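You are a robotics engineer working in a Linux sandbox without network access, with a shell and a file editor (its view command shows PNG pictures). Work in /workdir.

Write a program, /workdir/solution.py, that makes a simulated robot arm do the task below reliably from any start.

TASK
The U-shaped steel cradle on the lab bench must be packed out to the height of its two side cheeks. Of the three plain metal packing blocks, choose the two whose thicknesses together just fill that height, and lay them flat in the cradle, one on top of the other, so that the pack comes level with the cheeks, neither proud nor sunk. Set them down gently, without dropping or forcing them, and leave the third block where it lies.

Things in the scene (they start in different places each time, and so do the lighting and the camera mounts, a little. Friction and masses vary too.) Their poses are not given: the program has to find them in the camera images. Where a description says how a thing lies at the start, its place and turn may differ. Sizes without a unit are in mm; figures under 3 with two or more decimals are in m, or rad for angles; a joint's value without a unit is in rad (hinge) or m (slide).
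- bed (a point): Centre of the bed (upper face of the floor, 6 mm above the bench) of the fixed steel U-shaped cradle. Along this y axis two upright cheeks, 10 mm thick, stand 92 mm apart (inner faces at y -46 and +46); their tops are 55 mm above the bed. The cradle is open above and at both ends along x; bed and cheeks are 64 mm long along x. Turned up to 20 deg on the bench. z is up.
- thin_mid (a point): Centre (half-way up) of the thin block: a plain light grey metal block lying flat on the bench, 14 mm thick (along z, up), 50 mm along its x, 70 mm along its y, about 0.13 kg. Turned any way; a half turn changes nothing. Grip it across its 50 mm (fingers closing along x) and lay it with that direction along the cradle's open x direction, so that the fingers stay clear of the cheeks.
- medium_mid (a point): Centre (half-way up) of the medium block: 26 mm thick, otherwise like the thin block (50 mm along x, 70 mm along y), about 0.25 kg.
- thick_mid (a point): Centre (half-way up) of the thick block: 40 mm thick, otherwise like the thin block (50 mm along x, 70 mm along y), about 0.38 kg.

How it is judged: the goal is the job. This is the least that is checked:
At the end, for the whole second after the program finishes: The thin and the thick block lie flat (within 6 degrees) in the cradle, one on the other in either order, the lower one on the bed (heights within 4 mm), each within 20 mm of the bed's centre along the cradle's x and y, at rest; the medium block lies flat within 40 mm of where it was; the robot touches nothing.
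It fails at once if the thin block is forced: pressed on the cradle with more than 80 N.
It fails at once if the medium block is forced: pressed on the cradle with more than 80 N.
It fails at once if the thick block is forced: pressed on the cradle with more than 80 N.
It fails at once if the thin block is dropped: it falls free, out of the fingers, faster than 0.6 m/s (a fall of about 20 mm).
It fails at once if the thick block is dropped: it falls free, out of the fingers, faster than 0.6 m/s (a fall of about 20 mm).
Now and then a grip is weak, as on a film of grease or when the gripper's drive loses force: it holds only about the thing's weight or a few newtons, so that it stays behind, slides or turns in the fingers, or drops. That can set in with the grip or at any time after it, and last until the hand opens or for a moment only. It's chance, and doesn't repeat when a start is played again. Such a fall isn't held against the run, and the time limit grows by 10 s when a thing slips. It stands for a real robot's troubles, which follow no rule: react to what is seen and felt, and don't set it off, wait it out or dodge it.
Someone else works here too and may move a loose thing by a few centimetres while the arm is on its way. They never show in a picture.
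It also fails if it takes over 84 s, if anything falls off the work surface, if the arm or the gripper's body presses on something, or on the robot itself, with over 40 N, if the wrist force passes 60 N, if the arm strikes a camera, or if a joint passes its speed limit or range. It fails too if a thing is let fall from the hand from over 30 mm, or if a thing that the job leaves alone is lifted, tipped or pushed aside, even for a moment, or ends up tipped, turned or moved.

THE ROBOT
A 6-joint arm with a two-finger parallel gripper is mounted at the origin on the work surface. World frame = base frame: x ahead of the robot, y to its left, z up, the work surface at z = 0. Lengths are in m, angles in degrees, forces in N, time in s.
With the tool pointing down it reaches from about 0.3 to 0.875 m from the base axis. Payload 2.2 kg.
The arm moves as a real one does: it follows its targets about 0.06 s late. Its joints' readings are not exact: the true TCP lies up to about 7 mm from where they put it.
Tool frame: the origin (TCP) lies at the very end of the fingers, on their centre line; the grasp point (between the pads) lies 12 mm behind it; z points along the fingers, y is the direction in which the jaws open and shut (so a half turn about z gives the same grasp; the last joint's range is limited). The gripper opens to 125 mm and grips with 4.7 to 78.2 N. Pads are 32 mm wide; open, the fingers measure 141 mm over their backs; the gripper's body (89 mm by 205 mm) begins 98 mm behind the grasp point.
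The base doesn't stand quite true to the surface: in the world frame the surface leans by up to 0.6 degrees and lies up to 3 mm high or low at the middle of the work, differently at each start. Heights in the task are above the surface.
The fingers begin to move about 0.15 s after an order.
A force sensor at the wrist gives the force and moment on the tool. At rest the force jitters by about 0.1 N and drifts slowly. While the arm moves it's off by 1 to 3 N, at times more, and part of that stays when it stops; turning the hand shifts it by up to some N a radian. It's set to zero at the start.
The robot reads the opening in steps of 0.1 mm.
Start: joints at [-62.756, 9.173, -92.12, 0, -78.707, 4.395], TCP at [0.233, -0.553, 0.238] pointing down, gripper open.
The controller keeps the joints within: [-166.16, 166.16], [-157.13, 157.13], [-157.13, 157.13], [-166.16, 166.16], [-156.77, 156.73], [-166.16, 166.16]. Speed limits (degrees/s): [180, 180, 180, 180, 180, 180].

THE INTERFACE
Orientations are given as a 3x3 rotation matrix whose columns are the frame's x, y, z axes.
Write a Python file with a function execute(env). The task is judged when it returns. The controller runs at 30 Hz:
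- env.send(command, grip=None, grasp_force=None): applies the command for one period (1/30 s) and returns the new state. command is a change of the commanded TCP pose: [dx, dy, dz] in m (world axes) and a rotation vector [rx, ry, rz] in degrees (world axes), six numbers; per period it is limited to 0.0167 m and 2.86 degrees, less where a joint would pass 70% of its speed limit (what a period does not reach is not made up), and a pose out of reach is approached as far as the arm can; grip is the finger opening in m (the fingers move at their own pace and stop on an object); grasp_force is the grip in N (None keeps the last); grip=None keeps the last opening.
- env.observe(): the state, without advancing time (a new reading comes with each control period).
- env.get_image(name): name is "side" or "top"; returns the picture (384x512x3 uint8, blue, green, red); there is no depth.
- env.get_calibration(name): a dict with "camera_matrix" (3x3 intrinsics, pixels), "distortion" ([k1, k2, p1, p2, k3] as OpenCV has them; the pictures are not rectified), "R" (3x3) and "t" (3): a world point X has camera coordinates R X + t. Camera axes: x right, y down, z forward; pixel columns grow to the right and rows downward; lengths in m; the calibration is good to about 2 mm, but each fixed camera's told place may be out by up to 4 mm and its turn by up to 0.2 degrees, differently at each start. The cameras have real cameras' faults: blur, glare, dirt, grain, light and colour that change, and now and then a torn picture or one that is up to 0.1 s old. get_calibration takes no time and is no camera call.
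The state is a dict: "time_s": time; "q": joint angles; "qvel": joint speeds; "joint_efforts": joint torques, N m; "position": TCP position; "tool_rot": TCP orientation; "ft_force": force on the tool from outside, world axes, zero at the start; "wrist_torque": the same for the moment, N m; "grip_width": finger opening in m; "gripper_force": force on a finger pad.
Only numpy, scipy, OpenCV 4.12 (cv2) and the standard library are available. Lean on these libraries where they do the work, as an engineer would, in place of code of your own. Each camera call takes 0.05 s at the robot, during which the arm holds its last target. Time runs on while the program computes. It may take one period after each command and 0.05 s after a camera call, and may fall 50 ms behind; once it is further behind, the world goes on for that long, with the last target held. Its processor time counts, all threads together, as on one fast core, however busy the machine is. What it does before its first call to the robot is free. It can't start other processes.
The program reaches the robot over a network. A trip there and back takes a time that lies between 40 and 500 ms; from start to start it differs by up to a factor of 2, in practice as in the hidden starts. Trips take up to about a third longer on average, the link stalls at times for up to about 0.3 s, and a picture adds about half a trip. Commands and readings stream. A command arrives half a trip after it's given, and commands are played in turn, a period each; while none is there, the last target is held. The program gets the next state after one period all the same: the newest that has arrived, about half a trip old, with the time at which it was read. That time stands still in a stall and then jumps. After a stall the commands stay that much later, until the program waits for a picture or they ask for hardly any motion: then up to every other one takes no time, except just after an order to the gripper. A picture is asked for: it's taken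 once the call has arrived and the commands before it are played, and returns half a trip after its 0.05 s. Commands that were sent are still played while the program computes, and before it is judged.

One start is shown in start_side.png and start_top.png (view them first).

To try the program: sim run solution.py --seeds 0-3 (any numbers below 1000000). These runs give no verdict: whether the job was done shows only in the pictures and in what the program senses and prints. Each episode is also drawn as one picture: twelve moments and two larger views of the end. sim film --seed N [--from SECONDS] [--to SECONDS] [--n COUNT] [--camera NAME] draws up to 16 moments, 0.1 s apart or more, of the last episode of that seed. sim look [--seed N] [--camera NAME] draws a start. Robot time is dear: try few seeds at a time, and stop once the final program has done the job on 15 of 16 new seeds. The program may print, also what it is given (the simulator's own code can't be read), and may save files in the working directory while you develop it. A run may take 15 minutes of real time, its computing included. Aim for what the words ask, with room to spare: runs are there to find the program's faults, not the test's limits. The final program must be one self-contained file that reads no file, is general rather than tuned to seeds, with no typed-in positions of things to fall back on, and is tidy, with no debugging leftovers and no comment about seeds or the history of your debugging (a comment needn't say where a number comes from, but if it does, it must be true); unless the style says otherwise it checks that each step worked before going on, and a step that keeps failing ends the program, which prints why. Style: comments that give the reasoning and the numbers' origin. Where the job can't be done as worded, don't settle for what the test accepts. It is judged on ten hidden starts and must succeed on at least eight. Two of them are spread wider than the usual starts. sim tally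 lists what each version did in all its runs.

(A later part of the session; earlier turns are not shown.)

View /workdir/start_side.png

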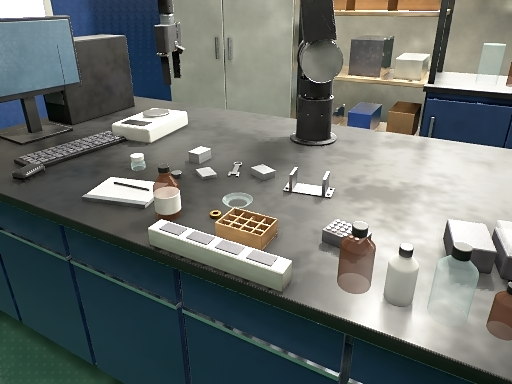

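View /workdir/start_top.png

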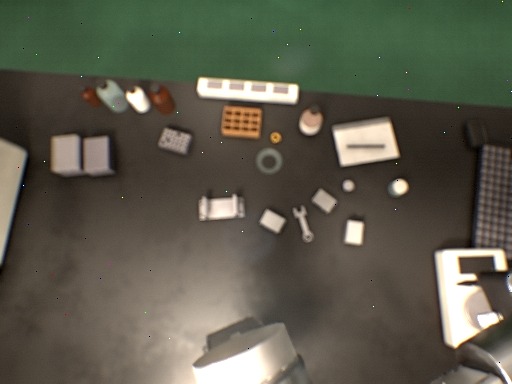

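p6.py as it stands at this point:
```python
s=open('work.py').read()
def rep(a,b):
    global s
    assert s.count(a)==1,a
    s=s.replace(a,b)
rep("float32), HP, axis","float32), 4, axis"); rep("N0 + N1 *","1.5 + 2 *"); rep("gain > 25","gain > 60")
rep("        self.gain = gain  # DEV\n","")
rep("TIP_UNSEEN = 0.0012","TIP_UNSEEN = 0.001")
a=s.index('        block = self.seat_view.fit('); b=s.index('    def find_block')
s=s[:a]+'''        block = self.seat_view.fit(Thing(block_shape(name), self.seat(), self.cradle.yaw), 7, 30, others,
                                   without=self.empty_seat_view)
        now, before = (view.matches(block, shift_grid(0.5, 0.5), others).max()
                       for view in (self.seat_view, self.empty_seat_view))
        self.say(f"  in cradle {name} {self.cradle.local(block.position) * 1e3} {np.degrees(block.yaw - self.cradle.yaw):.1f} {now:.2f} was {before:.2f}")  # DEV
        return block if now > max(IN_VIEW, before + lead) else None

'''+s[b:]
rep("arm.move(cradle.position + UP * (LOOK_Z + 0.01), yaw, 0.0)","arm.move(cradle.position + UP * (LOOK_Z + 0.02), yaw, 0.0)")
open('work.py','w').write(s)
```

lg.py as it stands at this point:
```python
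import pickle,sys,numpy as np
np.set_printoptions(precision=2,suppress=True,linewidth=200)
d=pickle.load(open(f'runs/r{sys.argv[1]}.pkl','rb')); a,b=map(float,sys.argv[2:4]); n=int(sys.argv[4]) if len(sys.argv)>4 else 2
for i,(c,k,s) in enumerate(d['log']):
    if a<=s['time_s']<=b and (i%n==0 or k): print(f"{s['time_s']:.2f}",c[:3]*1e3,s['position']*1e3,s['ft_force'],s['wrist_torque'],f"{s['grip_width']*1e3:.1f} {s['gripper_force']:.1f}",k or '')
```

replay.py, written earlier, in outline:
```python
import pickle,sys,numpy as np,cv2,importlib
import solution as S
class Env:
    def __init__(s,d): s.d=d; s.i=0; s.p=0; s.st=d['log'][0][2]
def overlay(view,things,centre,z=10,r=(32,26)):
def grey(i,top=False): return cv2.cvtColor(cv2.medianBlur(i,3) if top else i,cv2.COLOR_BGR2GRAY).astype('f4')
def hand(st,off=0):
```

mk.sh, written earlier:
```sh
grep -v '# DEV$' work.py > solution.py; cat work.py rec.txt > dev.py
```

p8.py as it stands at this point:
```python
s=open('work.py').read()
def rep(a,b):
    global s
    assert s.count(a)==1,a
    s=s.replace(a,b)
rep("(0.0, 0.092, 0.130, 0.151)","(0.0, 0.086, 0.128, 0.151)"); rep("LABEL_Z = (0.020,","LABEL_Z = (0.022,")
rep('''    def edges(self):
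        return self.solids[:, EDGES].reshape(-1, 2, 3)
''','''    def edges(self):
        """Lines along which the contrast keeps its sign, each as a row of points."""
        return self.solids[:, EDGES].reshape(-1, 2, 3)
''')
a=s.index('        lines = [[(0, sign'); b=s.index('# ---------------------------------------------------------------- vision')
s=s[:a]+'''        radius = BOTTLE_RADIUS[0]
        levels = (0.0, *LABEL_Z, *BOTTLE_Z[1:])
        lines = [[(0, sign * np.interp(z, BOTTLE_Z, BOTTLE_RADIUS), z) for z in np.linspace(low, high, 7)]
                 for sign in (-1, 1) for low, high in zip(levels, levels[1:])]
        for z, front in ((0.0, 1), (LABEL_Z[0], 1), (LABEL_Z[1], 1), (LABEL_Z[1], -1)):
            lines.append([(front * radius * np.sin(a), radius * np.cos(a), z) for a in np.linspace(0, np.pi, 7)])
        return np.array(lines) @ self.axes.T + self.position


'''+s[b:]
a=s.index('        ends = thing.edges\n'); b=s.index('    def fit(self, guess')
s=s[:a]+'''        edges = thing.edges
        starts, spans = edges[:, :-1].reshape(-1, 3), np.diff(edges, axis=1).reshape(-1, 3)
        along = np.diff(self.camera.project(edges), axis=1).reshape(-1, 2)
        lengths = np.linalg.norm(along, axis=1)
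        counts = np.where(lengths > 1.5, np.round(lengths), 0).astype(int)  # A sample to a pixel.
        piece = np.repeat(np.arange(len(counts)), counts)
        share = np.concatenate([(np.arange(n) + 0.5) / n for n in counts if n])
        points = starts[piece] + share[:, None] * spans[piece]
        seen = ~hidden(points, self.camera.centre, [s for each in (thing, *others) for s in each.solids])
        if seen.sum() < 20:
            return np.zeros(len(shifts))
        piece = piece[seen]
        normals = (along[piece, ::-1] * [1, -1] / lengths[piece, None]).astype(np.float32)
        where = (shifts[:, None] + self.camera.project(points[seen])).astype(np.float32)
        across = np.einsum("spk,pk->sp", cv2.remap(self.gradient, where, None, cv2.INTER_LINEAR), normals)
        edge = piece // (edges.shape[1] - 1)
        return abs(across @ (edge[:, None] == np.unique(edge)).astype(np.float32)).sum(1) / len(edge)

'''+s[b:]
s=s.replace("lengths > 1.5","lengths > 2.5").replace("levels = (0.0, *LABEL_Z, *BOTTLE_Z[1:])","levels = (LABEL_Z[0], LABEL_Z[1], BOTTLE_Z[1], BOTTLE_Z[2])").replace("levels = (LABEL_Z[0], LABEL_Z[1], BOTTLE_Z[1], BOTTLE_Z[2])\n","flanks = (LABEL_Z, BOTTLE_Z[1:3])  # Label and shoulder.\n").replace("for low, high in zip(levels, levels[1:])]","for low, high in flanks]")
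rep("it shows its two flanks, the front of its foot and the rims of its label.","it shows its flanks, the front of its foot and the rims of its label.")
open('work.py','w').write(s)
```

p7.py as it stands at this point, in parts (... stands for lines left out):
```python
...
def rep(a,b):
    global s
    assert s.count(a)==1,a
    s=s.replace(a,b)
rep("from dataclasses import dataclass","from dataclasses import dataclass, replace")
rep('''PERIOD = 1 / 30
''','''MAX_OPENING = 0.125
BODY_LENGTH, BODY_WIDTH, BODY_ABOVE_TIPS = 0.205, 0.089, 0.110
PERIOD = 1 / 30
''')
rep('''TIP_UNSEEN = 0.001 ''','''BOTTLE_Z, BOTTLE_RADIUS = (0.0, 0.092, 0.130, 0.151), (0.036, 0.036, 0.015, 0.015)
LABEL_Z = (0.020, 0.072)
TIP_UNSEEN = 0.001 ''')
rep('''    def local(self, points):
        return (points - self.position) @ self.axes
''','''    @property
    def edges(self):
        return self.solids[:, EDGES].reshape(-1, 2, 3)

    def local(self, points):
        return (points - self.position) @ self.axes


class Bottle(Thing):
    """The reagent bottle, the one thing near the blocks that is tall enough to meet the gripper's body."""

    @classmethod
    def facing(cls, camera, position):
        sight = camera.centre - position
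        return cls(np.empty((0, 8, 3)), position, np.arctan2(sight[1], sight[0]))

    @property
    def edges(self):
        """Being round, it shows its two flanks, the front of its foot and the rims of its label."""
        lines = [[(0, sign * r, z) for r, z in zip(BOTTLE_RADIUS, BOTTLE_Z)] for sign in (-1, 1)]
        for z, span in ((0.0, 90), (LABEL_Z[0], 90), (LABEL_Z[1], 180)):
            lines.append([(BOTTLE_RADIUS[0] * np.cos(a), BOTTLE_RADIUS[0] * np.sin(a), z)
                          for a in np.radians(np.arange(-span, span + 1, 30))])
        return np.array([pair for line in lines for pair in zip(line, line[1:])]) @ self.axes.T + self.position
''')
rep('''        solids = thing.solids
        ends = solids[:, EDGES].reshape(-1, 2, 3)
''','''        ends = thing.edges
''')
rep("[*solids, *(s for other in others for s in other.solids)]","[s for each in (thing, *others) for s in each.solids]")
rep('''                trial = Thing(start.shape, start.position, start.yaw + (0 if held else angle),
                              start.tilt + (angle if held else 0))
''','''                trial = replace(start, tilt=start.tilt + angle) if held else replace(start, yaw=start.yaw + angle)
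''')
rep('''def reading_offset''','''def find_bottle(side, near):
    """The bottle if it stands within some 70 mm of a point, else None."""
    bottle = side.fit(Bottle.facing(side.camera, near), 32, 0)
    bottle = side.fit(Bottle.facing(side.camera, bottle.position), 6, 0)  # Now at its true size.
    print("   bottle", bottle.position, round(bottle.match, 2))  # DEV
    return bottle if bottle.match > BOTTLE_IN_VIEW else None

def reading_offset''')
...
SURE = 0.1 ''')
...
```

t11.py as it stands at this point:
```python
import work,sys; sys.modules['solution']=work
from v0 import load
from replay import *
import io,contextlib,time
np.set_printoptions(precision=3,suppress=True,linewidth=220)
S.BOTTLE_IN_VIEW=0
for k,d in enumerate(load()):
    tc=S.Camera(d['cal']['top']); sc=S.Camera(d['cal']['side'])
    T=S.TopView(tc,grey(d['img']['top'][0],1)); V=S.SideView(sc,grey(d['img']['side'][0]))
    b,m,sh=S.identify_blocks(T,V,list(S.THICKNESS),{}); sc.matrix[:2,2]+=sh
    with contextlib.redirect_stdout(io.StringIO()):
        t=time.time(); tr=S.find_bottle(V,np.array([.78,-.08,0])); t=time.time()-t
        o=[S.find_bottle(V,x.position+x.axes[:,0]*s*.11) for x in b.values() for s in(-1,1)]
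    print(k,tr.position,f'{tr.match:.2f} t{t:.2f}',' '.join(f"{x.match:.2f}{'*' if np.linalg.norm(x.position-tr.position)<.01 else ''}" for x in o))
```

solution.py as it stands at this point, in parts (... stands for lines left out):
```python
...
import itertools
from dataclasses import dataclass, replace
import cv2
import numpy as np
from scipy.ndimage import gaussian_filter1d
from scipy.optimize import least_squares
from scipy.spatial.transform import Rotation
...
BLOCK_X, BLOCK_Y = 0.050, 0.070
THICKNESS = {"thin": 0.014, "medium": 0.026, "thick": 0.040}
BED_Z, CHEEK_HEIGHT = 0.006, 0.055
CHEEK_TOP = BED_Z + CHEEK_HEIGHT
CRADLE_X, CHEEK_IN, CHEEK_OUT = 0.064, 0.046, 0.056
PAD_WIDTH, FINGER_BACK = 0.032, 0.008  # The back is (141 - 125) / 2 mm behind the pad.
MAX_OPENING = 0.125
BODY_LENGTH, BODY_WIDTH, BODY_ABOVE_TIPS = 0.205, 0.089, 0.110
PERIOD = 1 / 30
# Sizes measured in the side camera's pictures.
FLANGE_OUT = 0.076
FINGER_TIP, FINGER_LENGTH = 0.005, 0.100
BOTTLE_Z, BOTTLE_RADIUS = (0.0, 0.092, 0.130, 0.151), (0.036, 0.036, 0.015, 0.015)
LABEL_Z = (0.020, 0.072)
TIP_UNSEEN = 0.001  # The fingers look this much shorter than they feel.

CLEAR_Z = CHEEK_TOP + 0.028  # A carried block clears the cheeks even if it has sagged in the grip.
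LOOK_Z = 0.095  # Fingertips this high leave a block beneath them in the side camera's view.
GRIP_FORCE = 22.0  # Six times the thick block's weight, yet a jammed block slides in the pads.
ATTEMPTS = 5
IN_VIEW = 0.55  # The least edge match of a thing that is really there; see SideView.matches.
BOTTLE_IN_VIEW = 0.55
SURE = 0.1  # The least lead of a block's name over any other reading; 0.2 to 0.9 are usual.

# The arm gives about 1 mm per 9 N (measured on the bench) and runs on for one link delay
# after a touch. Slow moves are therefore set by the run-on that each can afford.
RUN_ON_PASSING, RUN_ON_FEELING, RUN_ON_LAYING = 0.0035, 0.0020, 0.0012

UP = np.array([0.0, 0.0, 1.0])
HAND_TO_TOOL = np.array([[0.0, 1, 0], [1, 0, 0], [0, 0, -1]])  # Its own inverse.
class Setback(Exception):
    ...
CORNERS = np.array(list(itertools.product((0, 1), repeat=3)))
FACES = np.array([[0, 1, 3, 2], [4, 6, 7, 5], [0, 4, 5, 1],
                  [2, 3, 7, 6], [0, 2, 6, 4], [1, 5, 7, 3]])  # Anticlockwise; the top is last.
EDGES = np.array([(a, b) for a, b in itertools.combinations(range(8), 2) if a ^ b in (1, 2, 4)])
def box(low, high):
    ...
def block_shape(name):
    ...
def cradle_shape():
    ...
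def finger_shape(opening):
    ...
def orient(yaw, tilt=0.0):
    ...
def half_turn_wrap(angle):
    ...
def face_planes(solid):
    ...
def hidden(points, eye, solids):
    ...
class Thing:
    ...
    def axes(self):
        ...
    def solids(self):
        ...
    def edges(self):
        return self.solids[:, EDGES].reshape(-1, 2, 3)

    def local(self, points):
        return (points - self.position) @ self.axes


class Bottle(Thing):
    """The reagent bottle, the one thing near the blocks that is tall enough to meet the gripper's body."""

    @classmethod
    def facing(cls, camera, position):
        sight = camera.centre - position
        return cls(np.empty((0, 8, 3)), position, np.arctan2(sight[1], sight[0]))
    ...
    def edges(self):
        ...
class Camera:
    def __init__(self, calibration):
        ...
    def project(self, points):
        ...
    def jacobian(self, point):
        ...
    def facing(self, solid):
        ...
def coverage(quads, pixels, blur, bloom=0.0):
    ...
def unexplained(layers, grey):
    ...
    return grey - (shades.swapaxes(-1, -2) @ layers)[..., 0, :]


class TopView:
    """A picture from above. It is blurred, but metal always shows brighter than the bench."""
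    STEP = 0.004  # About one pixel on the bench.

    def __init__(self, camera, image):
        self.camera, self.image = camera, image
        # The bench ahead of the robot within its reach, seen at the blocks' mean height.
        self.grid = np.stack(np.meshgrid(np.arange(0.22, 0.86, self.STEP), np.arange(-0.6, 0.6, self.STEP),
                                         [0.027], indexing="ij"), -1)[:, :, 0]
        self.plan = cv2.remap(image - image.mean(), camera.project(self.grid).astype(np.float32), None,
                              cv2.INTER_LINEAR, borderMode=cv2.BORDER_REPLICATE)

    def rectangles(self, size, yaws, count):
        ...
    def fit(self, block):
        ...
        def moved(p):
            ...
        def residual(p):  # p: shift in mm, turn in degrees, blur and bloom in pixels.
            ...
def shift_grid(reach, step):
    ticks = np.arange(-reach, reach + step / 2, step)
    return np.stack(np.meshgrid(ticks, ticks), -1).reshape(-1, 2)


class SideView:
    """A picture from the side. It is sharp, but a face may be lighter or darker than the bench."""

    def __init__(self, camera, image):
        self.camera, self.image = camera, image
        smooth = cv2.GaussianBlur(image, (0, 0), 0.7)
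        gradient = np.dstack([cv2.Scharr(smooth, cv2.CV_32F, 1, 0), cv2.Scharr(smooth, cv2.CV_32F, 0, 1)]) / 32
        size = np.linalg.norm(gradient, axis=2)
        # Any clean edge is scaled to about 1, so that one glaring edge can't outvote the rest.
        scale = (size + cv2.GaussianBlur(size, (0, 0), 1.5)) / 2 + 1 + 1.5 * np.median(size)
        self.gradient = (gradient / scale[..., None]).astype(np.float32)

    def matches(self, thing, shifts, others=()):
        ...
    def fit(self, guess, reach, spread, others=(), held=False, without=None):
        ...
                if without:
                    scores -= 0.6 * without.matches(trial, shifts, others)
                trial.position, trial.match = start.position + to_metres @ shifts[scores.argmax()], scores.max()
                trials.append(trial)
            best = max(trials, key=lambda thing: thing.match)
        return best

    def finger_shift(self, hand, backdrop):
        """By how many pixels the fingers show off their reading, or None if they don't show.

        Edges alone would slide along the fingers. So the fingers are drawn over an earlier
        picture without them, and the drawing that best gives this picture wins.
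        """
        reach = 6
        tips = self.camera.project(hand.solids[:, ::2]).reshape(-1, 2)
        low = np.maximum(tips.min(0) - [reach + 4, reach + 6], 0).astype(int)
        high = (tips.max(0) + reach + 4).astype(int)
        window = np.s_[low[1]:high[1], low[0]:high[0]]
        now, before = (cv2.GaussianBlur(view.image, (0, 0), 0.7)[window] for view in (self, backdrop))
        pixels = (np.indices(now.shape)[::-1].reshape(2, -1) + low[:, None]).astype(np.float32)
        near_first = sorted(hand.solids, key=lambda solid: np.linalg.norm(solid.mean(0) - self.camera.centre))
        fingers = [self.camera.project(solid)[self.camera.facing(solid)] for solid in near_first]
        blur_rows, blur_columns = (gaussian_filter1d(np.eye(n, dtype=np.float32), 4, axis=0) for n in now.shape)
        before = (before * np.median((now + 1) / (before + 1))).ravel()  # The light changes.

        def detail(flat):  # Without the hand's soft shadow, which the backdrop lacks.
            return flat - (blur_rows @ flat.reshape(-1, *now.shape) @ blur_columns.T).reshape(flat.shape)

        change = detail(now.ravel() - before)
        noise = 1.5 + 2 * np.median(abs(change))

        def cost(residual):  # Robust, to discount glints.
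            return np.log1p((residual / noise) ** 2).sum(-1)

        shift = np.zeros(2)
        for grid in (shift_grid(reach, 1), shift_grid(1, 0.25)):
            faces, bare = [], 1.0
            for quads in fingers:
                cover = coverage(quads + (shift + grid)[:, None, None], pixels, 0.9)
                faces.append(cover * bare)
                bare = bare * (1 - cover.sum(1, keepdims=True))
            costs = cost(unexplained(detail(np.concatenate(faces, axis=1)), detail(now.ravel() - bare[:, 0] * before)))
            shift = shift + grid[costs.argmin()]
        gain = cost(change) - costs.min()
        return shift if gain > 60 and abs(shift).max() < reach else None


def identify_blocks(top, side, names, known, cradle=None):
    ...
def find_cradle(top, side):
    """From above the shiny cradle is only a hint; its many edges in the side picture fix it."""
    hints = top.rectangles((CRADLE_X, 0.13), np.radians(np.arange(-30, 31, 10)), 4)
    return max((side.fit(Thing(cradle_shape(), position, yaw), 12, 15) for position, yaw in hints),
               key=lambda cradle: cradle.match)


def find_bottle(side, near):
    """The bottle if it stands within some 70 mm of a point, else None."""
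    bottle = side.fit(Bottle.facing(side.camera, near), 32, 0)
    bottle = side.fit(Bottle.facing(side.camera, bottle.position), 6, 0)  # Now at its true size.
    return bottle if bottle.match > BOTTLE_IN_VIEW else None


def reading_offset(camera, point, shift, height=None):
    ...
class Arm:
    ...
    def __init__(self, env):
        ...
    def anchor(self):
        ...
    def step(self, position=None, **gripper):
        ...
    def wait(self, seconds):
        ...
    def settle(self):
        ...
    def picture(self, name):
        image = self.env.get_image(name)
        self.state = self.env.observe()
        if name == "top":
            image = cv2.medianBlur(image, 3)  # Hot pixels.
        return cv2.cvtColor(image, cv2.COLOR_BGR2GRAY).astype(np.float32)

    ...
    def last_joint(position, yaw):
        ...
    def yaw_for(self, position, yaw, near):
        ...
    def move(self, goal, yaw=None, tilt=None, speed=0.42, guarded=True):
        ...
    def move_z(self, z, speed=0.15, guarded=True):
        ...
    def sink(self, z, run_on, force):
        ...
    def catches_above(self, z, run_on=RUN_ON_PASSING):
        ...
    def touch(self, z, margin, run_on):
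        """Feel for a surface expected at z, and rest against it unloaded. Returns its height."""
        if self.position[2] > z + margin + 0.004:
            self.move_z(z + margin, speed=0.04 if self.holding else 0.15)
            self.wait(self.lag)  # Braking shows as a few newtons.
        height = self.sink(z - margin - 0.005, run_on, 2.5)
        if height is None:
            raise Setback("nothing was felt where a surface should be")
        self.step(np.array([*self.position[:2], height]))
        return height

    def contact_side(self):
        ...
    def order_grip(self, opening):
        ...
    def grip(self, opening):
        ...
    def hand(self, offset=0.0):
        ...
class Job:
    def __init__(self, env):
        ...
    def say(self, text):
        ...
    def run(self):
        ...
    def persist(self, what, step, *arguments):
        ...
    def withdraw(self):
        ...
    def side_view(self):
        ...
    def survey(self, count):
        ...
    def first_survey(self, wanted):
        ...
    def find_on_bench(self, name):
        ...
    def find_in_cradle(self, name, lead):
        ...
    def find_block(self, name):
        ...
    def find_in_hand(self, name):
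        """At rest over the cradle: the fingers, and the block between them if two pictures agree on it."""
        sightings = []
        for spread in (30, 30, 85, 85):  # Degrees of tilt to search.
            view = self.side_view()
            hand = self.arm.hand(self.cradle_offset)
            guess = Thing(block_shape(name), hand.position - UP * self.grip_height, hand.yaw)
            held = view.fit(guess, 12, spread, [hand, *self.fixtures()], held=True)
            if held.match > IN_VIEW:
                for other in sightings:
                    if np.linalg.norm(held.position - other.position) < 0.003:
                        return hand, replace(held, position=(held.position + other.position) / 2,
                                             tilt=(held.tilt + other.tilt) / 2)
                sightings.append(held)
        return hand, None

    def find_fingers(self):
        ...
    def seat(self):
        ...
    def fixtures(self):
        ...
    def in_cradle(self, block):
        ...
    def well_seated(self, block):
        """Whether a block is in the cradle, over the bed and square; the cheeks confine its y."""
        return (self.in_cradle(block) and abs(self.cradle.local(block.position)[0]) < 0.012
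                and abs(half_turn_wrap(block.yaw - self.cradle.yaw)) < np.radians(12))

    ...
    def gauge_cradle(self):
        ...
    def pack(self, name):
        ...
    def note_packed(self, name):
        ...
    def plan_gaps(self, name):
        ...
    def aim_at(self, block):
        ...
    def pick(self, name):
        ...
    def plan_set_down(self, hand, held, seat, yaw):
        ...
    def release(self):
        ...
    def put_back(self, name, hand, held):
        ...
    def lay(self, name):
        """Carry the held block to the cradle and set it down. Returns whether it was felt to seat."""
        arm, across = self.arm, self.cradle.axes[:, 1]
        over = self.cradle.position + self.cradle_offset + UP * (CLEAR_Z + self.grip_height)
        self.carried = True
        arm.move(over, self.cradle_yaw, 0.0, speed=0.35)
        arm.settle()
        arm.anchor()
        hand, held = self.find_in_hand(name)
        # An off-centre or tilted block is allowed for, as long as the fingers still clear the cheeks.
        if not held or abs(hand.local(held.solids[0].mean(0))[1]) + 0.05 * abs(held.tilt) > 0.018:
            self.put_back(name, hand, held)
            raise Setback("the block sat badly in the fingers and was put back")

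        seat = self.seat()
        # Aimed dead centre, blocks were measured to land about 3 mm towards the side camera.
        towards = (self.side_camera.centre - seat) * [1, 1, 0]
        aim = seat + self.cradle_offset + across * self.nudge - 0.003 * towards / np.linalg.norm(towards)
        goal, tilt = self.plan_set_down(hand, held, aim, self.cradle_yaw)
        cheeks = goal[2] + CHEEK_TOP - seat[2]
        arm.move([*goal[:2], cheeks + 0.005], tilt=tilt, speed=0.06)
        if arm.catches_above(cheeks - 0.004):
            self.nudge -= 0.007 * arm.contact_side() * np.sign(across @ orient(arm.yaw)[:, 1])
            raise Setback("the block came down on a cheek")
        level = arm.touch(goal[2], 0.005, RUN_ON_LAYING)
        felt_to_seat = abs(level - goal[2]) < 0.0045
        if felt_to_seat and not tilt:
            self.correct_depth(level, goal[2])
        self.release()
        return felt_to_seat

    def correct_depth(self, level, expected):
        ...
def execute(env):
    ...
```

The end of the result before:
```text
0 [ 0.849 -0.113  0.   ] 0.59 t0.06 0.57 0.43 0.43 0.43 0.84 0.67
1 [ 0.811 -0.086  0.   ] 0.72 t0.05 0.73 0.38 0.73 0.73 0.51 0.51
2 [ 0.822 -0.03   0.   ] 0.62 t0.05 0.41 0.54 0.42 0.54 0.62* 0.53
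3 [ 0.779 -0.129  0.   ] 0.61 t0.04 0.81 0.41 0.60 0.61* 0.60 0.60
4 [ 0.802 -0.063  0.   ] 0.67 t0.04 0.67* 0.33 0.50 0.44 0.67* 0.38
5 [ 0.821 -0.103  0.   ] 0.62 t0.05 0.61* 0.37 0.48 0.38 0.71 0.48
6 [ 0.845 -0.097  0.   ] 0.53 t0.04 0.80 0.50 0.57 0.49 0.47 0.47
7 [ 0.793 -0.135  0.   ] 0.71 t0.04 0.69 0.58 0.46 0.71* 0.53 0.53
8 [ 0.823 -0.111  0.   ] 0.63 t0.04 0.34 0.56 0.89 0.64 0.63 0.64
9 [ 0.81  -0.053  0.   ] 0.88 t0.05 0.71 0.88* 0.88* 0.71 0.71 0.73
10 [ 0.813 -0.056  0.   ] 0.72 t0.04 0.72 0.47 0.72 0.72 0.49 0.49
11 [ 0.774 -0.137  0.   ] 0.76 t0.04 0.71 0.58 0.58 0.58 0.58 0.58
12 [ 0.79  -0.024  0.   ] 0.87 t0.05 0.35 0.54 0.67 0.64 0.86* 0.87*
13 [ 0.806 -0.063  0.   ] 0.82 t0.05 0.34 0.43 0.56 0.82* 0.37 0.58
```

```bash
cd /workdir; cp solution.py prev.py; python3 p3.py; python3 p4.py; python3 p5.py; python3 p6.py; python3 p7.py; cat > p9.py <<'E'
s=open('work.py').read()
def rep(a,b):
    global s
    assert s.count(a)==1,a
    s=s.replace(a,b)
rep("(0.0, 0.092, 0.130, 0.151)","(0.0, 0.086, 0.128, 0.151)"); rep("LABEL_Z = (0.020,","LABEL_Z = (0.022,")
rep('''        image = self.env.get_image(name)
        self.state = self.env.observe()
        if name == "top":
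            image = cv2.medianBlur(image, 3)  # Hot pixels.
        return cv2.cvtColor(image, cv2.COLOR_BGR2GRAY).astype(np.float32)
''','''        image = self.env.get_image(name)
        self.state = self.env.observe()
        return image.astype(np.float32)
''')
rep('''    def __init__(self, camera, image):
        self.camera, self.image = camera, image
        # The bench''','''    def __init__(self, camera, picture):
        self.camera = camera
        self.image = cv2.cvtColor(cv2.medianBlur(picture, 3), cv2.COLOR_BGR2GRAY)  # It has hot pixels.
        # The bench''')
rep("cv2.remap(image - image.mean(),","cv2.remap(self.image - self.image.mean(),")
rep('''    def __init__(self, camera, image):
        self.camera, self.image = camera, image
        smooth = cv2.GaussianBlur(image, (0, 0), 0.7)
''','''    def __init__(self, camera, picture):
        self.camera, self.picture = camera, picture
        self.image = cv2.cvtColor(picture, cv2.COLOR_BGR2GRAY)
        smooth = cv2.GaussianBlur(self.image, (0, 0), 0.7)
''')
rep('''    def finger_shift''','''    def redness(self, point):
        blue, _, red = cv2.getRectSubPix(self.picture, (9, 7), self.camera.project(point).tolist()).mean((0, 1))
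        return (red - blue) / (red + blue + 10)

    def finger_shift''')
rep('''    print("   bottle", bottle.position, round(bottle.match, 2))  # DEV
    return bottle if bottle.match > BOTTLE_IN_VIEW else None
''','''    shoulder, label = (side.redness(bottle.position + UP * z) for z in (0.11, 0.03))
    bottle.red = shoulder - label  # DEV
    print("   bottle", bottle.position, round(bottle.match, 2), round(bottle.red, 2))  # DEV
    return bottle if bottle.match > BOTTLE_IN_VIEW else None
''')
open('work.py','w').write(s)
E
python3 p9.py; sed -i "s/^def grey(i,top=False):.*/def grey(i,top=False): return i.astype('f4')/" replay.py; sed -i 's/{x.match:.2f}{/{x.match:.2f}\/{x.red:.2f}{/; s/{tr.match:.2f} t/{tr.match:.2f}\/{tr.red:.2f} t/' t11.py; python3 t11.py
```

```text
Traceback (most recent call last):
  File "/workdir/p3.py", line 1, in <module>
    exec(open('p2.py').read())
    ~~~~^^^^^^^^^^^^^^^^^^^^^^
  File "<string>", line 10, in <module>
ValueError: substring not found
Traceback (most recent call last):
  File "/workdir/p4.py", line 10, in <module>
    rep("box((opening / 2, -PAD_WIDTH / 2, 0),","box((opening / 2, -PAD_WIDTH / 2, TIP_UNSEEN),")
    ~~~^^^^^^^^^^^^^^^^^^^^^^^^^^^^^^^^^^^^^^^^^^^^^^^^^^^^^^^^^^^^^^^^^^^^^^^^^^^^^^^^^^^^^^^^^^
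  File "/workdir/p4.py", line 4, in rep
    assert s.count(a)==1,a
           ^^^^^^^^^^^^^
AssertionError: box((opening / 2, -PAD_WIDTH / 2, 0),
Traceback (most recent call last):
  File "/workdir/p5.py", line 45, in <module>
    rep("def fit(self, guess, reach, spread, others=(), held=False):","def fit(self, guess, reach, spread, others=(), held=False, without=None):")
    ~~~^^^^^^^^^^^^^^^^^^^^^^^^^^^^^^^^^^^^^^^^^^^^^^^^^^^^^^^^^^^^^^^^^^^^^^^^^^^^^^^^^^^^^^^^^^^^^^^^^^^^^^^^^^^^^^^^^^^^^^^^^^^^^^^^^^^^^^^^^^^
  File "/workdir/p5.py", line 4, in rep
    assert s.count(a)==1,a
           ^^^^^^^^^^^^^
AssertionError: def fit(self, guess, reach, spread, others=(), held=False):
Traceback (most recent call last):
  File "/workdir/p6.py", line 6, in <module>
    rep("float32), HP, axis","float32), 4, axis"); rep("N0 + N1 *","1.5 + 2 *"); rep("gain > 25","gain > 60")
    ~~~^^^^^^^^^^^^^^^^^^^^^^^^^^^^^^^^^^^^^^^^^^
  File "/workdir/p6.py", line 4, in rep
    assert s.count(a)==1,a
           ^^^^^^^^^^^^^
AssertionError: float32), HP, axis
Traceback (most recent call last):
  File "/workdir/p7.py", line 42, in <module>
    rep('''        solids = thing.solids
    ~~~^^^^^^^^^^^^^^^^^^^^^^^^^^^^^^^^^
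  File "/workdir/p7.py", line 4, in rep
    assert s.count(a)==1,a
           ^^^^^^^^^^^^^
AssertionError:         solids = thing.solids
        ends = solids[:, EDGES].reshape(-1, 2, 3)

Traceback (most recent call last):
  File "/workdir/p9.py", line 6, in <module>
    rep("(0.0, 0.092, 0.130, 0.151)","(0.0, 0.086, 0.128, 0.151)"); rep("LABEL_Z = (0.020,","LABEL_Z = (0.022,")
    ~~~^^^^^^^^^^^^^^^^^^^^^^^^^^^^^^^^^^^^^^^^^^^^^^^^^^^^^^^^^^^
  File "/workdir/p9.py", line 4, in rep
    assert s.count(a)==1,a
           ^^^^^^^^^^^^^
AssertionError: (0.0, 0.092, 0.130, 0.151)
Traceback (most recent call last):
  File "/workdir/t11.py", line 10, in <module>
    b,m,sh=S.identify_blocks(T,V,list(S.THICKNESS),{}); sc.matrix[:2,2]+=sh
           ~~~~~~~~~~~~~~~~~^^^^^^^^^^^^^^^^^^^^^^^^^^
  File "/workdir/work.py", line 389, in identify_blocks
    places = top.rectangles((BLOCK_X, BLOCK_Y), np.radians(np.arange(0, 180, 15)), 7)
  File "/workdir/work.py", line 231, in rectangles
    mean, square, product = (cv2.matchTemplate(a, b, cv2.TM_CCORR) for a, b in
    ^^^^^^^^^^^^^^^^^^^^^
  File "/workdir/work.py", line 231, in <genexpr>
    mean, square, product = (cv2.matchTemplate(a, b, cv2.TM_CCORR) for a, b in
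                             ~~~~~~~~~~~~~~~~~^^^^^^^^^^^^^^^^^^^^
cv2.error: OpenCV(4.12.0) /io/opencv/modules/imgproc/src/templmatch.cpp:1168: error: (-215:Assertion failed) (depth == CV_8U || depth == CV_32F) && type == _templ.type() && _img.dims() <= 2 in function 'matchTemplate'
```

```bash
cd /workdir; python3 - <<'E'
s=open('dev.py').read(); r=open('rec.txt').read(); assert s.endswith(r) and 'class Bottle' in s
open('work.py','w').write(s[:-len(r)])
E
python3 p9.py; python3 t11.py
```

```text
0 [ 0.85  -0.114  0.   ] 0.64/0.13 t0.06 0.64/0.13* 0.34/-0.23 0.39/-0.06 0.47/0.00 0.49/-0.01 0.47/0.02
1 [ 0.811 -0.086  0.   ] 0.69/0.32 t0.05 0.48/0.00 0.38/0.01 0.45/0.00 0.47/0.00 0.69/0.32* 0.48/0.00
2 [ 0.823 -0.029  0.   ] 0.69/0.09 t0.04 0.44/0.01 0.43/-0.00 0.52/-0.01 0.43/-0.00 0.69/0.09* 0.47/0.02
3 [ 0.782 -0.128  0.   ] 0.61/0.42 t0.05 0.46/0.04 0.42/-0.01 0.42/-0.00 0.61/0.42* 0.38/-0.01 0.42/0.04
4 [ 0.803 -0.063  0.   ] 0.61/0.33 t0.05 0.61/0.33* 0.26/-0.08 0.39/0.01 0.33/0.08 0.61/0.33* 0.36/-0.05
5 [ 0.821 -0.103  0.   ] 0.55/0.15 t0.05 0.55/0.15* 0.40/-0.07 0.53/0.02 0.40/-0.08 0.44/-0.02 0.40/0.02
6 [ 0.845 -0.097  0.   ] 0.59/0.19 t0.05 0.54/-0.01 0.36/0.02 0.37/0.01 0.37/0.01 0.44/0.01 0.44/0.01
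7 [ 0.793 -0.135  0.   ] 0.66/0.35 t0.05 0.51/-0.00 0.42/0.02 0.41/0.01 0.66/0.35* 0.42/0.02 0.42/0.02
8 [ 0.823 -0.109  0.   ] 0.82/0.14 t0.05 0.42/-0.00 0.42/-0.00 0.49/-0.05 0.54/-0.01 0.54/-0.01 0.54/-0.01
9 [ 0.81  -0.051  0.   ] 0.82/0.25 t0.05 0.50/-0.02 0.81/0.25* 0.81/0.26* 0.50/-0.02 0.49/-0.02 0.49/-0.02
10 [ 0.813 -0.055  0.   ] 0.69/0.09 t0.05 0.47/0.01 0.68/0.09* 0.47/0.01 0.43/-0.00 0.49/0.00 0.37/0.01
11 [ 0.774 -0.138  0.   ] 0.71/0.14 t0.05 0.71/0.14* 0.44/0.01 0.44/0.01 0.44/0.01 0.44/0.01 0.44/0.01
12 [ 0.79  -0.024  0.   ] 0.76/0.26 t0.05 0.37/-0.04 0.35/0.01 0.48/-0.00 0.51/0.01 0.76/0.26* 0.76/0.26*
13 [ 0.81  -0.059  0.   ] 0.84/0.27 t0.05 0.38/0.00 0.41/-0.01 0.45/0.02 0.84/0.27* 0.83/0.27* 0.46/0.02
```

```bash
cd /workdir; python3 - <<'E'
s=open('work.py').read()
def rep(a,b):
    global s
    assert s.count(a)==1,a
    s=s.replace(a,b)
rep("BOTTLE_IN_VIEW = 0.55\n","")
rep("    bottle.red = shoulder - label  # DEV\n","")
rep('''    print("   bottle", bottle.position, round(bottle.match, 2), round(bottle.red, 2))  # DEV
    return bottle if bottle.match > BOTTLE_IN_VIEW else None
''','''    # Its outline alone matches only a little better than clutter does, but its shoulder is
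    # amber: measured at least 0.09 redder than its white label.
    if bottle.match > 0.48 and shoulder - label > 0.04: print("   bottle", bottle.position, round(bottle.match, 2))  # DEV
    return bottle if bottle.match > 0.48 and shoulder - label > 0.04 else None
''')
open('work.py','w').write(s)
E
sh mk.sh; cat dev.py inj1.txt > i1.py; cat dev.py inj2.txt > i2.py; sim run dev.py --seeds 12; sim run i1.py --seeds 10; sim run i2.py --seeds 13
```

```text
seed 12: ran (47.95 s, 1.29 s of it while the program computed)
  peaks (forces smoothed over 0.04 s; joint_speed as a share of its limit): {'wrist_N': 17.54, 'joint_speed': 0.35}
  printed:
      1.6 s  {'thin': (array([0.517, 0.037, 0.   ]), 68, 0.4), 'medium': (array([ 0.408, -0.31 ,  0.   ]), 4, 0.34), 'thick': (array([ 0.678, -0.073,  0.   ]), 15, 0.32)} [-2.5 -1. ] lag 0.30
      1.6 s  cradle [0.509 0.357 0.   ] -11.0 0.67
       fingers [ 0.   -0.25] 659 5.0
       fingers [ 0.   -0.25] 676 5.3
     10.1 s    offset [ 0.238  0.119 -0.601] -> [-7.267 -1.703 -4.177]
       bottle [ 0.789 -0.025  0.   ] 0.75
       bottle [ 0.79  -0.024  0.   ] 0.76
     10.8 s    gaps [41.548 10.   ] True
       fingers [-0.25 -0.25] 811 17.0
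     13.2 s    hover 0.54 0.51 [-1.647 -0.287  0.   ] 0.0
     20.3 s    held [ -0.      3.136 -15.376] tilt 0.0 match 0.63
     20.6 s    held [ -0.      3.135 -15.376] tilt 0.0 match 0.62
     25.7 s    level -0.3
     27.6 s    in cradle thick [-3.957  2.629  6.   ] -3.0 0.81 was 0.36
     27.6 s  the thick block is in the cradle
     28.2 s  {'thin': (array([0.517, 0.037, 0.   ]), 68, 0.85), 'medium': (array([ 0.408, -0.31 ,  0.   ]), 4, 0.52)}
     28.2 s    gaps [14. 14.] True
       fingers [0.5 0. ] 793 17.4
     30.8 s    hover 0.89 0.87 [1.586 0.881 0.   ] 1.0
     35.5 s    bench -1.5
     40.3 s    held [-0.    -0.066 -2.254] tilt 1.0 match 0.68
     40.6 s    held [ 0.    -0.066 -2.255] tilt 1.0 match 0.67
     44.7 s    level -0.1
     46.5 s    in cradle thin [-1.385 -0.704 46.   ] 0.0 0.78 was 0.42
     46.5 s  the thin block is in the cradle
     46.5 s  done: both blocks lie in the cradle
    key 16406
seed 12 drawn, picture: /workdir/pics/film_29_12.png
1 run
seed 10: ran (68.2 s, 1.45 s of it while the program computed)
  peaks (forces smoothed over 0.04 s; joint_speed as a share of its limit): {'wrist_N': 11.02, 'joint_speed': 0.33}
  printed:
      1.7 s  {'thin': (array([ 0.543, -0.13 ,  0.   ]), -1, 0.46), 'medium': (array([ 0.436, -0.258,  0.   ]), -3, 0.46), 'thick': (array([0.574, 0.004, 0.   ]), 162, 0.62)} [-1.5  0.5] lag 0.30
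      1.7 s  cradle [0.58  0.155 0.   ] -13.0 0.78
       fingers [ 0.   -1.25] 953 8.7
       fingers [ 0.   -1.25] 953 8.7
      9.0 s    offset [ 1.013  0.773 -3.104] -> [ 3.159  1.815 -2.188]
      9.8 s    gaps [14. 14.] True
       fingers [-0.25 -1.25] 581 9.6
     11.3 s    hover 0.91 0.90 [-2.886  0.911  0.   ] 2.0
     17.5 s    held [  0.      1.797 -13.394] tilt 0.0 match 0.89
     17.8 s    held [  0.      1.796 -13.394] tilt 0.0 match 0.89
     19.3 s  packing the thick block: the block came down on a cheek
     21.0 s    held [  0.      1.779 -13.397] tilt 1.0 match 0.88
     21.3 s    held [ -0.      1.704 -12.65 ] tilt 1.0 match 0.89
     22.9 s  packing the thick block: the block came down on a cheek
     24.6 s    held [ -0.      2.681 -13.096] tilt 3.0 match 0.91
     24.8 s    held [ -0.      2.674 -13.099] tilt 3.0 match 0.91
     29.6 s    level 3.0
     34.1 s    in cradle thick [3.079 3.578 6.   ] 9.0 0.84 was 0.53
     34.1 s  the thick block is in the cradle
     34.7 s  {'thin': (array([ 0.544, -0.13 ,  0.   ]), -1, 0.83), 'medium': (array([ 0.436, -0.258,  0.   ]), -3, 0.8)}
       bottle [ 0.813 -0.056  0.   ] 0.67
     34.7 s    gaps [14. 14.] True
       fingers [-0.25 -1.25] 562 10.4
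     36.8 s    hover 0.89 0.90 [1.649 1.24  0.   ] 0.0
     41.0 s    bench 1.9
     45.3 s    held [-0.     2.985 -5.092] tilt 0.0 match 0.86
     45.6 s    held [ 0.     2.984 -5.092] tilt 0.0 match 0.86
     50.5 s    level -2.4
     54.4 s    in cradle thin [14.863  0.369 46.   ] -2.0 0.85 was 0.28
     54.4 s  packing the thin block: the block doesn't lie as it should
     54.9 s    in cradle thin [14.863  0.369 46.   ] -2.0 0.85 was 0.28
     54.9 s    gaps [14. 14.] True
     60.5 s    held [ 0.     0.14  -4.499] tilt 3.0 match 0.84
     60.8 s    held [ 0.    -0.896 -3.301] tilt 0.0 match 0.85
     64.9 s    level -0.5
     66.7 s    in cradle thin [ 0.384 -2.502 46.   ] -1.0 0.85 was 0.33
     66.7 s  the thin block is in the cradle
     66.7 s  done: both blocks lie in the cradle
    key 12535
seed 10 drawn, picture: /workdir/pics/film_30_10.png
1 run
seed 13: stopped at 84.00 s: out of time (84.0 s, 1.88 s of it while the program computed)
  peaks (forces smoothed over 0.04 s; joint_speed as a share of its limit): {'wrist_N': 15.18, 'joint_speed': 0.33}; upsets: ['thin was moved 32 mm at 3.9 s']
  printed:
      1.9 s  {'thin': (array([ 0.497, -0.007,  0.   ]), 122, 0.5), 'medium': (array([ 0.643, -0.128,  0.   ]), 20, 0.39), 'thick': (array([ 0.544, -0.18 ,  0.   ]), 140, 0.39)} [-0.5 -1.5] lag 0.33
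      1.9 s  cradle [0.502 0.255 0.   ] -10.0 0.73
       fingers [-1.5 -1. ] 1218 7.2
       fingers [-1.25 -1.  ] 1210 7.8
      9.8 s    offset [-0.327  4.002 -2.287] -> [-1.068  3.902 -2.698]
       bottle [ 0.811 -0.059  0.   ] 0.83
     10.5 s    gaps [14. 14.] True
       fingers [-1.  -0.5] 685 6.9
     12.9 s    hover 0.81 0.80 [0.051 4.211 0.   ] -4.0
     20.4 s    held [  0.     23.941 -15.359] tilt -3.0 match 0.96
     20.7 s    held [ -0.     23.937 -15.362] tilt -3.0 match 0.96
     30.5 s  packing the thick block: the block sat badly in the fingers and was put back
     32.2 s  {'thin': (array([ 0.476, -0.032,  0.   ]), 122, 0.55), 'medium': (array([ 0.637, -0.127,  0.   ]), 18, 0.12), 'thick': (array([ 0.53 , -0.196,  0.   ]), 139, 0.67)}
     32.2 s    gaps [14. 14.] True
       fingers [-1.75 -1.  ] 648 7.0
     34.3 s    hover 0.88 0.95 [-2.566  0.225  0.   ] 1.0
     41.6 s    held [  0.     -2.33  -15.437] tilt 0.0 match 0.76
     41.9 s    held [  0.     -2.331 -15.436] tilt 0.0 match 0.79
     47.6 s    level -1.0
     49.6 s    in cradle thick [-3.304  1.51   6.   ] 7.0 0.81 was 0.37
     49.6 s  the thick block is in the cradle
     50.3 s  {'thin': (array([ 0.48 , -0.034,  0.   ]), 121, 0.71), 'medium': (array([ 0.644, -0.129,  0.   ]), 20, 0.68)}
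     50.3 s    gaps [14. 14.] True
       fingers [-1.  -0.5] 492 6.1
     52.6 s    hover 0.89 0.91 [1.763 1.023 0.   ] -1.0
     57.5 s    bench -0.7
     61.7 s    held [  0.     23.848 -21.796] tilt -9.0 match 0.50
     62.0 s    held [  0.    -13.838  15.315] tilt 20.0 match 0.65
     62.4 s    held [  0.     -6.653 -21.46 ] tilt 43.0 match 0.65
     62.8 s    held [  0.     -6.659 -21.456] tilt 43.0 match 0.66
     71.5 s  packing the thin block: nothing was felt where a surface should be
     74.7 s    held [ -0.    -14.507  13.555] tilt 18.0 match 0.66
     75.0 s    held [  0.     24.515 -20.806] tilt -7.0 match 0.50
     75.3 s    held [  0.     -6.637 -21.45 ] tilt 43.0 match 0.64
     75.8 s    held [  0.     -7.447 -21.681] tilt 43.0 match 0.64
seed 13 drawn, picture: /workdir/pics/film_31_13.png
1 run
```

```bash
cd /workdir; python3 lg.py 12535 22.5 23.3 2; python3 lg.py 12535 29.2 30 3; ls -t runs | head -3;  sim film --seed 13 --from 57 --to 72 --n 12 --camera side; sim film --seed 10 --from 18.8 --to 34 --n 4 --camera top
```

View /workdir/pics/film_31_13.png

```text
22.52 [ 0.    0.   -0.39] [582.41 163.87  74.87] [ 0.29 -0.51 -3.12] [0.04 0.06 0.01] 49.9 22.0 
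22.59 [ 0.    0.   -0.39] [582.47 163.86  74.08] [ 0.34 -0.41 -3.1 ] [0.05 0.05 0.01] 49.9 22.0 
22.66 [ 0.    0.   -0.39] [582.49 163.89  73.31] [ 0.44 -0.61 -2.99] [0.05 0.04 0.  ] 49.9 22.0 
22.73 [ 0.    0.   -0.39] [582.48 163.87  72.51] [ 0.36 -0.46 -2.98] [0.03 0.05 0.  ] 49.9 22.0 
22.77 [ 0.    0.   -0.39] [582.47 163.86  71.91] [ 0.56 -0.46 -3.06] [0.04 0.05 0.01] 49.9 22.0 
22.85 [ 0.    0.   -0.39] [582.45 163.86  71.06] [ 0.   -0.57 -0.45] [ 0.13  0.11 -0.  ] 49.9 22.0 
22.93 [ 0.    0.   -0.39] [582.87 163.91  70.97] [-0.39 -1.1   2.01] [0.08 0.27 0.02] 49.9 22.0 
22.99 [0.   0.   0.43] [583.35 164.02  70.89] [-0.87 -1.21  5.53] [0.14 0.43 0.05] 49.9 22.0 
23.05 [0.   0.   1.96] [583.76 164.09  70.82] [-1.33 -1.47  8.13] [0.13 0.53 0.06] 49.9 22.0 
23.11 [0.   0.   3.82] [584.27 164.08  70.43] [-0.47 -2.25  8.1 ] [-0.01  0.38  0.04] 49.9 22.0 
23.18 [0.  0.  4.8] [584.33 163.78  69.75] [-0.03 -2.54  7.54] [-0.1   0.21  0.03] 49.9 22.0 
23.25 [0.   0.   4.89] [584.34 163.85  69.8 ] [ 0.76 -2.21  4.83] [-0.14  0.03  0.02] 49.9 22.0 
29.23 [ 0.    0.   -0.13] [581.09 155.65  20.96] [ 0.24 -0.51 -2.94] [ 0.06  0.05 -0.  ] 49.9 22.0 
29.34 [ 0.    0.   -0.13] [581.08 155.65  20.52] [ 0.3  -0.42 -2.97] [ 0.04  0.04 -0.02] 49.9 22.0 
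29.44 [ 0.    0.   -0.13] [581.08 155.64  20.18] [ 0.19 -0.37 -1.91] [ 0.02  0.12 -0.01] 49.9 22.0 
29.54 [ 0.    0.   -0.13] [581.17 155.65  20.11] [-0.37 -0.37 -0.03] [-0.02  0.28 -0.02] 49.9 22.0 
29.64 [0.   0.   0.14] [581.36 155.65  20.05] [-0.5  -0.58  1.88] [-0.11  0.43 -0.03] 49.9 22.0 
29.73 [0.  0.  0.4] [581.45 155.67  19.98] [-1.13 -0.61  4.48] [-0.19  0.59 -0.03] 49.9 22.0 
29.84 [0.   0.   0.14] [581.52 155.7   20.27] [ 0.07 -0.71 -2.8 ] [ 0.04  0.05 -0.  ] 49.9 22.0 
29.94 [0.05 0.02 0.  ] [580.98 155.62  20.77] [ 0.33 -0.39 -2.99] [0.04 0.05 0.  ] 49.9 22.0 
r12535.pkl
r16406.pkl
r28633.pkl
picture: /workdir/pics/part_2_13.png
picture: /workdir/pics/part_3_10.png
```

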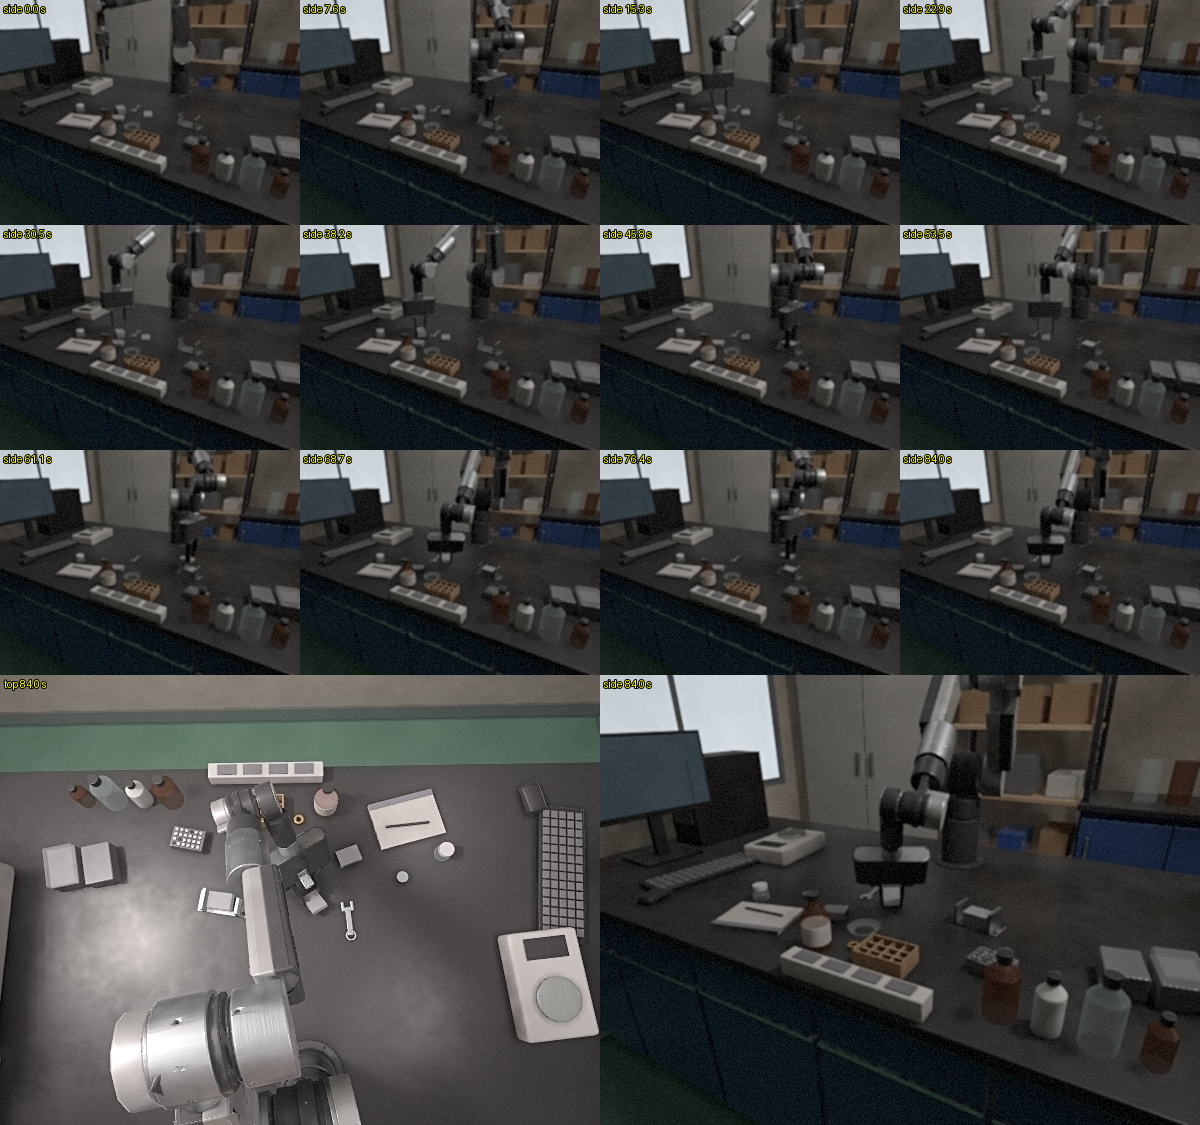

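```bash
cd /workdir; cat > p10.py <<'E'
s=open('work.py').read()
def rep(a,b):
    global s
    assert s.count(a)==1,a
    s=s.replace(a,b)
rep('''def find_bottle''','''def find_held(side, backdrop, guess, hand, others, spread):
    """A block between the pads, given how it was meant to sit and how many degrees it may have tilted."""
    found = []
    # The near finger hides a different part of an off-centre block, so each offset is tried by itself.
    for offset in (0, -0.012, 0.012, -0.024, 0.024):
        start = replace(guess, position=guess.position + guess.axes[:, 1] * offset)
        block = side.fit(start, 6 if spread > 15 else 3, spread, [hand, *others], held=True, without=backdrop)
        # A block can't climb in the fingers, and more often than not it hasn't sagged or tilted.
        rise = block.position[2] - guess.position[2]
        doubt = 20 * max(rise - 0.005, 0) + 3 * abs(rise) + 0.1 * abs(block.tilt)
        found.append((block.match - doubt, block))
    best = max(found, key=lambda pair: pair[0])[1]
    return replace(best, match=side.matches(best, shift_grid(0.5, 0.5), [hand, *others]).max())


def find_bottle''')
rep("held = view.fit(guess, 12, spread, [hand, *self.fixtures()], held=True)","held = find_held(view, self.empty_seat_view, guess, hand, self.fixtures(), spread)")
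rep("for spread in (30, 30, 85, 85):","for spread in (15, 15, 70, 70):")
rep("self.sink(z - margin - 0.005, run_on, 2.5)","self.sink(z - 0.035, run_on, 2.5)")
rep("abs(held.tilt) > 0.018","abs(held.tilt) > 0.020")
rep("np.radians(12))","np.radians(15))")
rep('''        felt_to_seat = abs(level - goal[2]) < 0.0045
        if felt_to_seat and not tilt:
            self.correct_depth(level, goal[2])
''','''        # A slight tilt makes one end touch early; only the rest of the error is the picture's.
        expected = np.clip(level, goal[2], goal[2] + BLOCK_Y / 2 * abs(held.tilt))
        felt_to_seat = abs(level - expected) < 0.004
        if felt_to_seat and not tilt:
            self.correct_depth(level, expected)
''')
open('work.py','w').write(s)
r=open('rec.txt').read()
r=r.replace("s.pics.append((n,i,env.observe())); return i","s.pics.append((n,i,env.observe()))\n            if env.observe()['time_s']>70: save()\n            return i")
r=r[:r.index('    r=R()')]+'''    r=R()
    cal={n:env.get_calibration(n) for n in('side','top')}
    key=int(abs(cal['top']['t'][0])*1e6); print('key',key)
    def save(): pickle.dump(dict(log=r.log,pics=r.pics,cal=cal),open(f'runs/r{key}.pkl','wb'))
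    try: _execute(r)
    finally: save()
'''
open('rec.txt','w').write(r)
E
python3 p10.py; sh mk.sh; cat > t13.py <<'E'
from replay import *
import time
for key,off,ih,ic,it in((1934,[2.6,2.6,-5.8],9,10,14),(40939,[-1.2,7.3,-3.2],9,10,14),(14483,[0,4.5,-1],9,10,14),(2452,[6.9,4.3,-1.8],9,10,14),(3024,[5.9,10.6,.4],8,9,13),(62349,[-1.2,0,-4.9],11,12,16),(11477,[3,0,0],9,10,14),(36495,[-12,-1,-6],9,10,14),(16406,[-7.3,-1.7,-4.2],9,11,15)):
    d,P,sc,T,V,b,c=start(key); off=np.array(off)*1e-3; o=[]
    vc=S.SideView(sc,grey(P[ic][1])); th=vc.fit(S.Thing(S.block_shape('thick'),c.position+[0,0,.006],c.yaw),6,20,[c])
    for nm,g,i,ref,fx in(('thick',.014,ih,V,[c]),('thin',.003,it,vc,[c,th])):
        v=S.SideView(sc,grey(P[i][1])); h=hand(P[i][2],off)
        for sp in(15,70):
            t=time.time(); bl=S.find_held(v,ref,S.Thing(S.block_shape(nm),h.position-[0,0,g],h.yaw),h,fx,sp); l=h.local(bl.position)*1e3
            o.append(f'{nm} {bl.match:.2f} {l[1]:.1f},{l[2]:.1f} {np.degrees(bl.tilt):.0f}d {time.time()-t:.2f}s')
    print(key,*o,sep=' | ')
E
python3 t13.py; cat > inj2.txt <<'E'

_aim=Job.aim_at
def aim(self,b):
    return _aim(self,b)+b.axes[:,1]*-0.014
Job.aim_at=aim
E
cat dev.py inj2.txt > i2.py; sim run i2.py --seeds 13
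```

```text
1934 | thick 0.85 -1.3,-18.9 1d 0.14s | thick 0.85 -2.2,-17.4 -2d 0.38s | thin 0.73 1.0,-5.3 -1d 0.15s | thin 0.68 1.8,-3.7 -7d 0.36s
40939 | thick 0.85 -2.3,-14.5 -1d 0.15s | thick 0.85 -3.0,-13.9 -2d 0.40s | thin 0.79 0.9,-4.6 -1d 0.15s | thin 0.79 1.0,-4.3 0d 0.40s
14483 | thick 0.70 1.8,-12.7 -1d 0.16s | thick 0.70 1.3,-12.6 -1d 0.42s | thin 0.76 2.8,-3.5 -2d 0.15s | thin 0.75 4.1,-3.8 -1d 0.38s
2452 | thick 0.73 2.8,-14.0 1d 0.16s | thick 0.73 2.1,-13.6 -1d 0.38s | thin 0.75 1.2,-6.7 0d 0.15s | thin 0.74 0.9,-6.9 0d 0.38s
3024 | thick 0.82 2.4,-11.6 -2d 0.15s | thick 0.82 2.5,-11.8 -2d 0.41s | thin 0.75 4.5,-4.5 -3d 0.16s | thin 0.75 4.5,-4.5 -3d 0.41s
62349 | thick 0.97 2.0,-12.0 -1d 0.15s | thick 0.97 1.9,-11.9 -1d 0.39s | thin 0.93 -0.0,-2.3 -1d 0.14s | thin 0.93 -0.0,-2.3 -1d 0.38s
11477 | thick 0.85 -5.6,-12.9 -1d 0.14s | thick 0.84 -6.1,-12.8 -2d 0.38s | thin 0.83 -4.8,-2.5 -1d 0.15s | thin 0.83 -4.8,-2.5 -1d 0.39s
36495 | thick 0.79 -2.1,-13.6 -1d 0.17s | thick 0.79 -2.1,-13.6 -1d 0.46s | thin 0.84 -2.1,-4.1 0d 0.16s | thin 0.84 -2.0,-3.7 -1d 0.38s
16406 | thick 0.63 3.1,-15.4 0d 0.17s | thick 0.63 3.1,-15.4 0d 0.42s | thin 0.68 -0.7,-4.0 1d 0.16s | thin 0.68 -1.2,-3.9 1d 0.39s
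seed 13: ran (72.68 s, 2.44 s of it while the program computed)
  peaks (forces smoothed over 0.04 s; joint_speed as a share of its limit): {'wrist_N': 14.52, 'joint_speed': 0.33}; upsets: ['thin was moved 32 mm at 4.0 s']
  printed:
    key 30763
      1.9 s  {'thin': (array([ 0.497, -0.007,  0.   ]), 122, 0.5), 'medium': (array([ 0.643, -0.128,  0.   ]), 20, 0.39), 'thick': (array([ 0.544, -0.18 ,  0.   ]), 140, 0.39)} [-0.5 -1.5] lag 0.33
      1.9 s  cradle [0.502 0.255 0.   ] -10.0 0.73
       fingers [-1.25 -1.  ] 1222 7.2
       fingers [-1.25 -1.  ] 1230 7.6
      9.8 s    offset [-0.216  3.685 -2.31 ] -> [-0.939  3.578 -2.715]
       bottle [ 0.811 -0.059  0.   ] 0.83
     10.5 s    gaps [14. 14.] True
       fingers [-1.   -0.75] 696 7.0
     12.9 s    hover 0.81 0.80 [0.051 4.211 0.   ] -4.0
     20.2 s    held [ -0.    -16.246 -16.678] tilt 1.0 match 0.75
     20.8 s    held [  0.    -16.064 -15.106] tilt 5.0 match 0.75
     26.8 s    level -0.6
     28.8 s    in cradle thick [ 0.468 -0.579  6.   ] 12.0 0.81 was 0.50
     28.8 s  the thick block is in the cradle
     29.4 s  {'thin': (array([ 0.48 , -0.034,  0.   ]), 122, 0.63), 'medium': (array([ 0.643, -0.129,  0.   ]), 19, 0.68)}
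     29.4 s    gaps [14. 14.] True
       fingers [-1.25 -0.75] 490 6.1
     31.8 s    hover 0.88 0.91 [1.763 1.023 0.   ] -1.0
     36.6 s    bench 0.1
     41.0 s    held [ -0.    -18.507  -8.716] tilt 8.0 match 0.75
     41.5 s    held [ -0.    -19.333  -8.925] tilt 8.0 match 0.75
     50.2 s  packing the thin block: the block sat badly in the fingers and was put back
     51.9 s  {'thin': (array([ 0.498, -0.021,  0.   ]), 122, 0.77), 'medium': (array([ 0.643, -0.129,  0.   ]), 20, 0.7)}
     51.9 s    gaps [14. 14.] True
       fingers [-1.   -0.75] 451 6.2
     53.9 s    hover 0.99 1.00 [-5.11  -2.956  0.   ] 0.0
     59.1 s    bench -3.0
     63.3 s    held [  0.    -18.557  -4.007] tilt -1.0 match 0.71
     63.8 s    held [ -0.    -18.556  -4.004] tilt -1.0 match 0.71
     69.1 s    level -1.4
     71.2 s    in cradle thin [-2.43   0.297 46.   ] -1.0 0.84 was 0.41
     71.2 s  the thin block is in the cradle
     71.2 s  done: both blocks lie in the cradle
seed 13 drawn, picture: /workdir/pics/film_32_13.png
1 run
```

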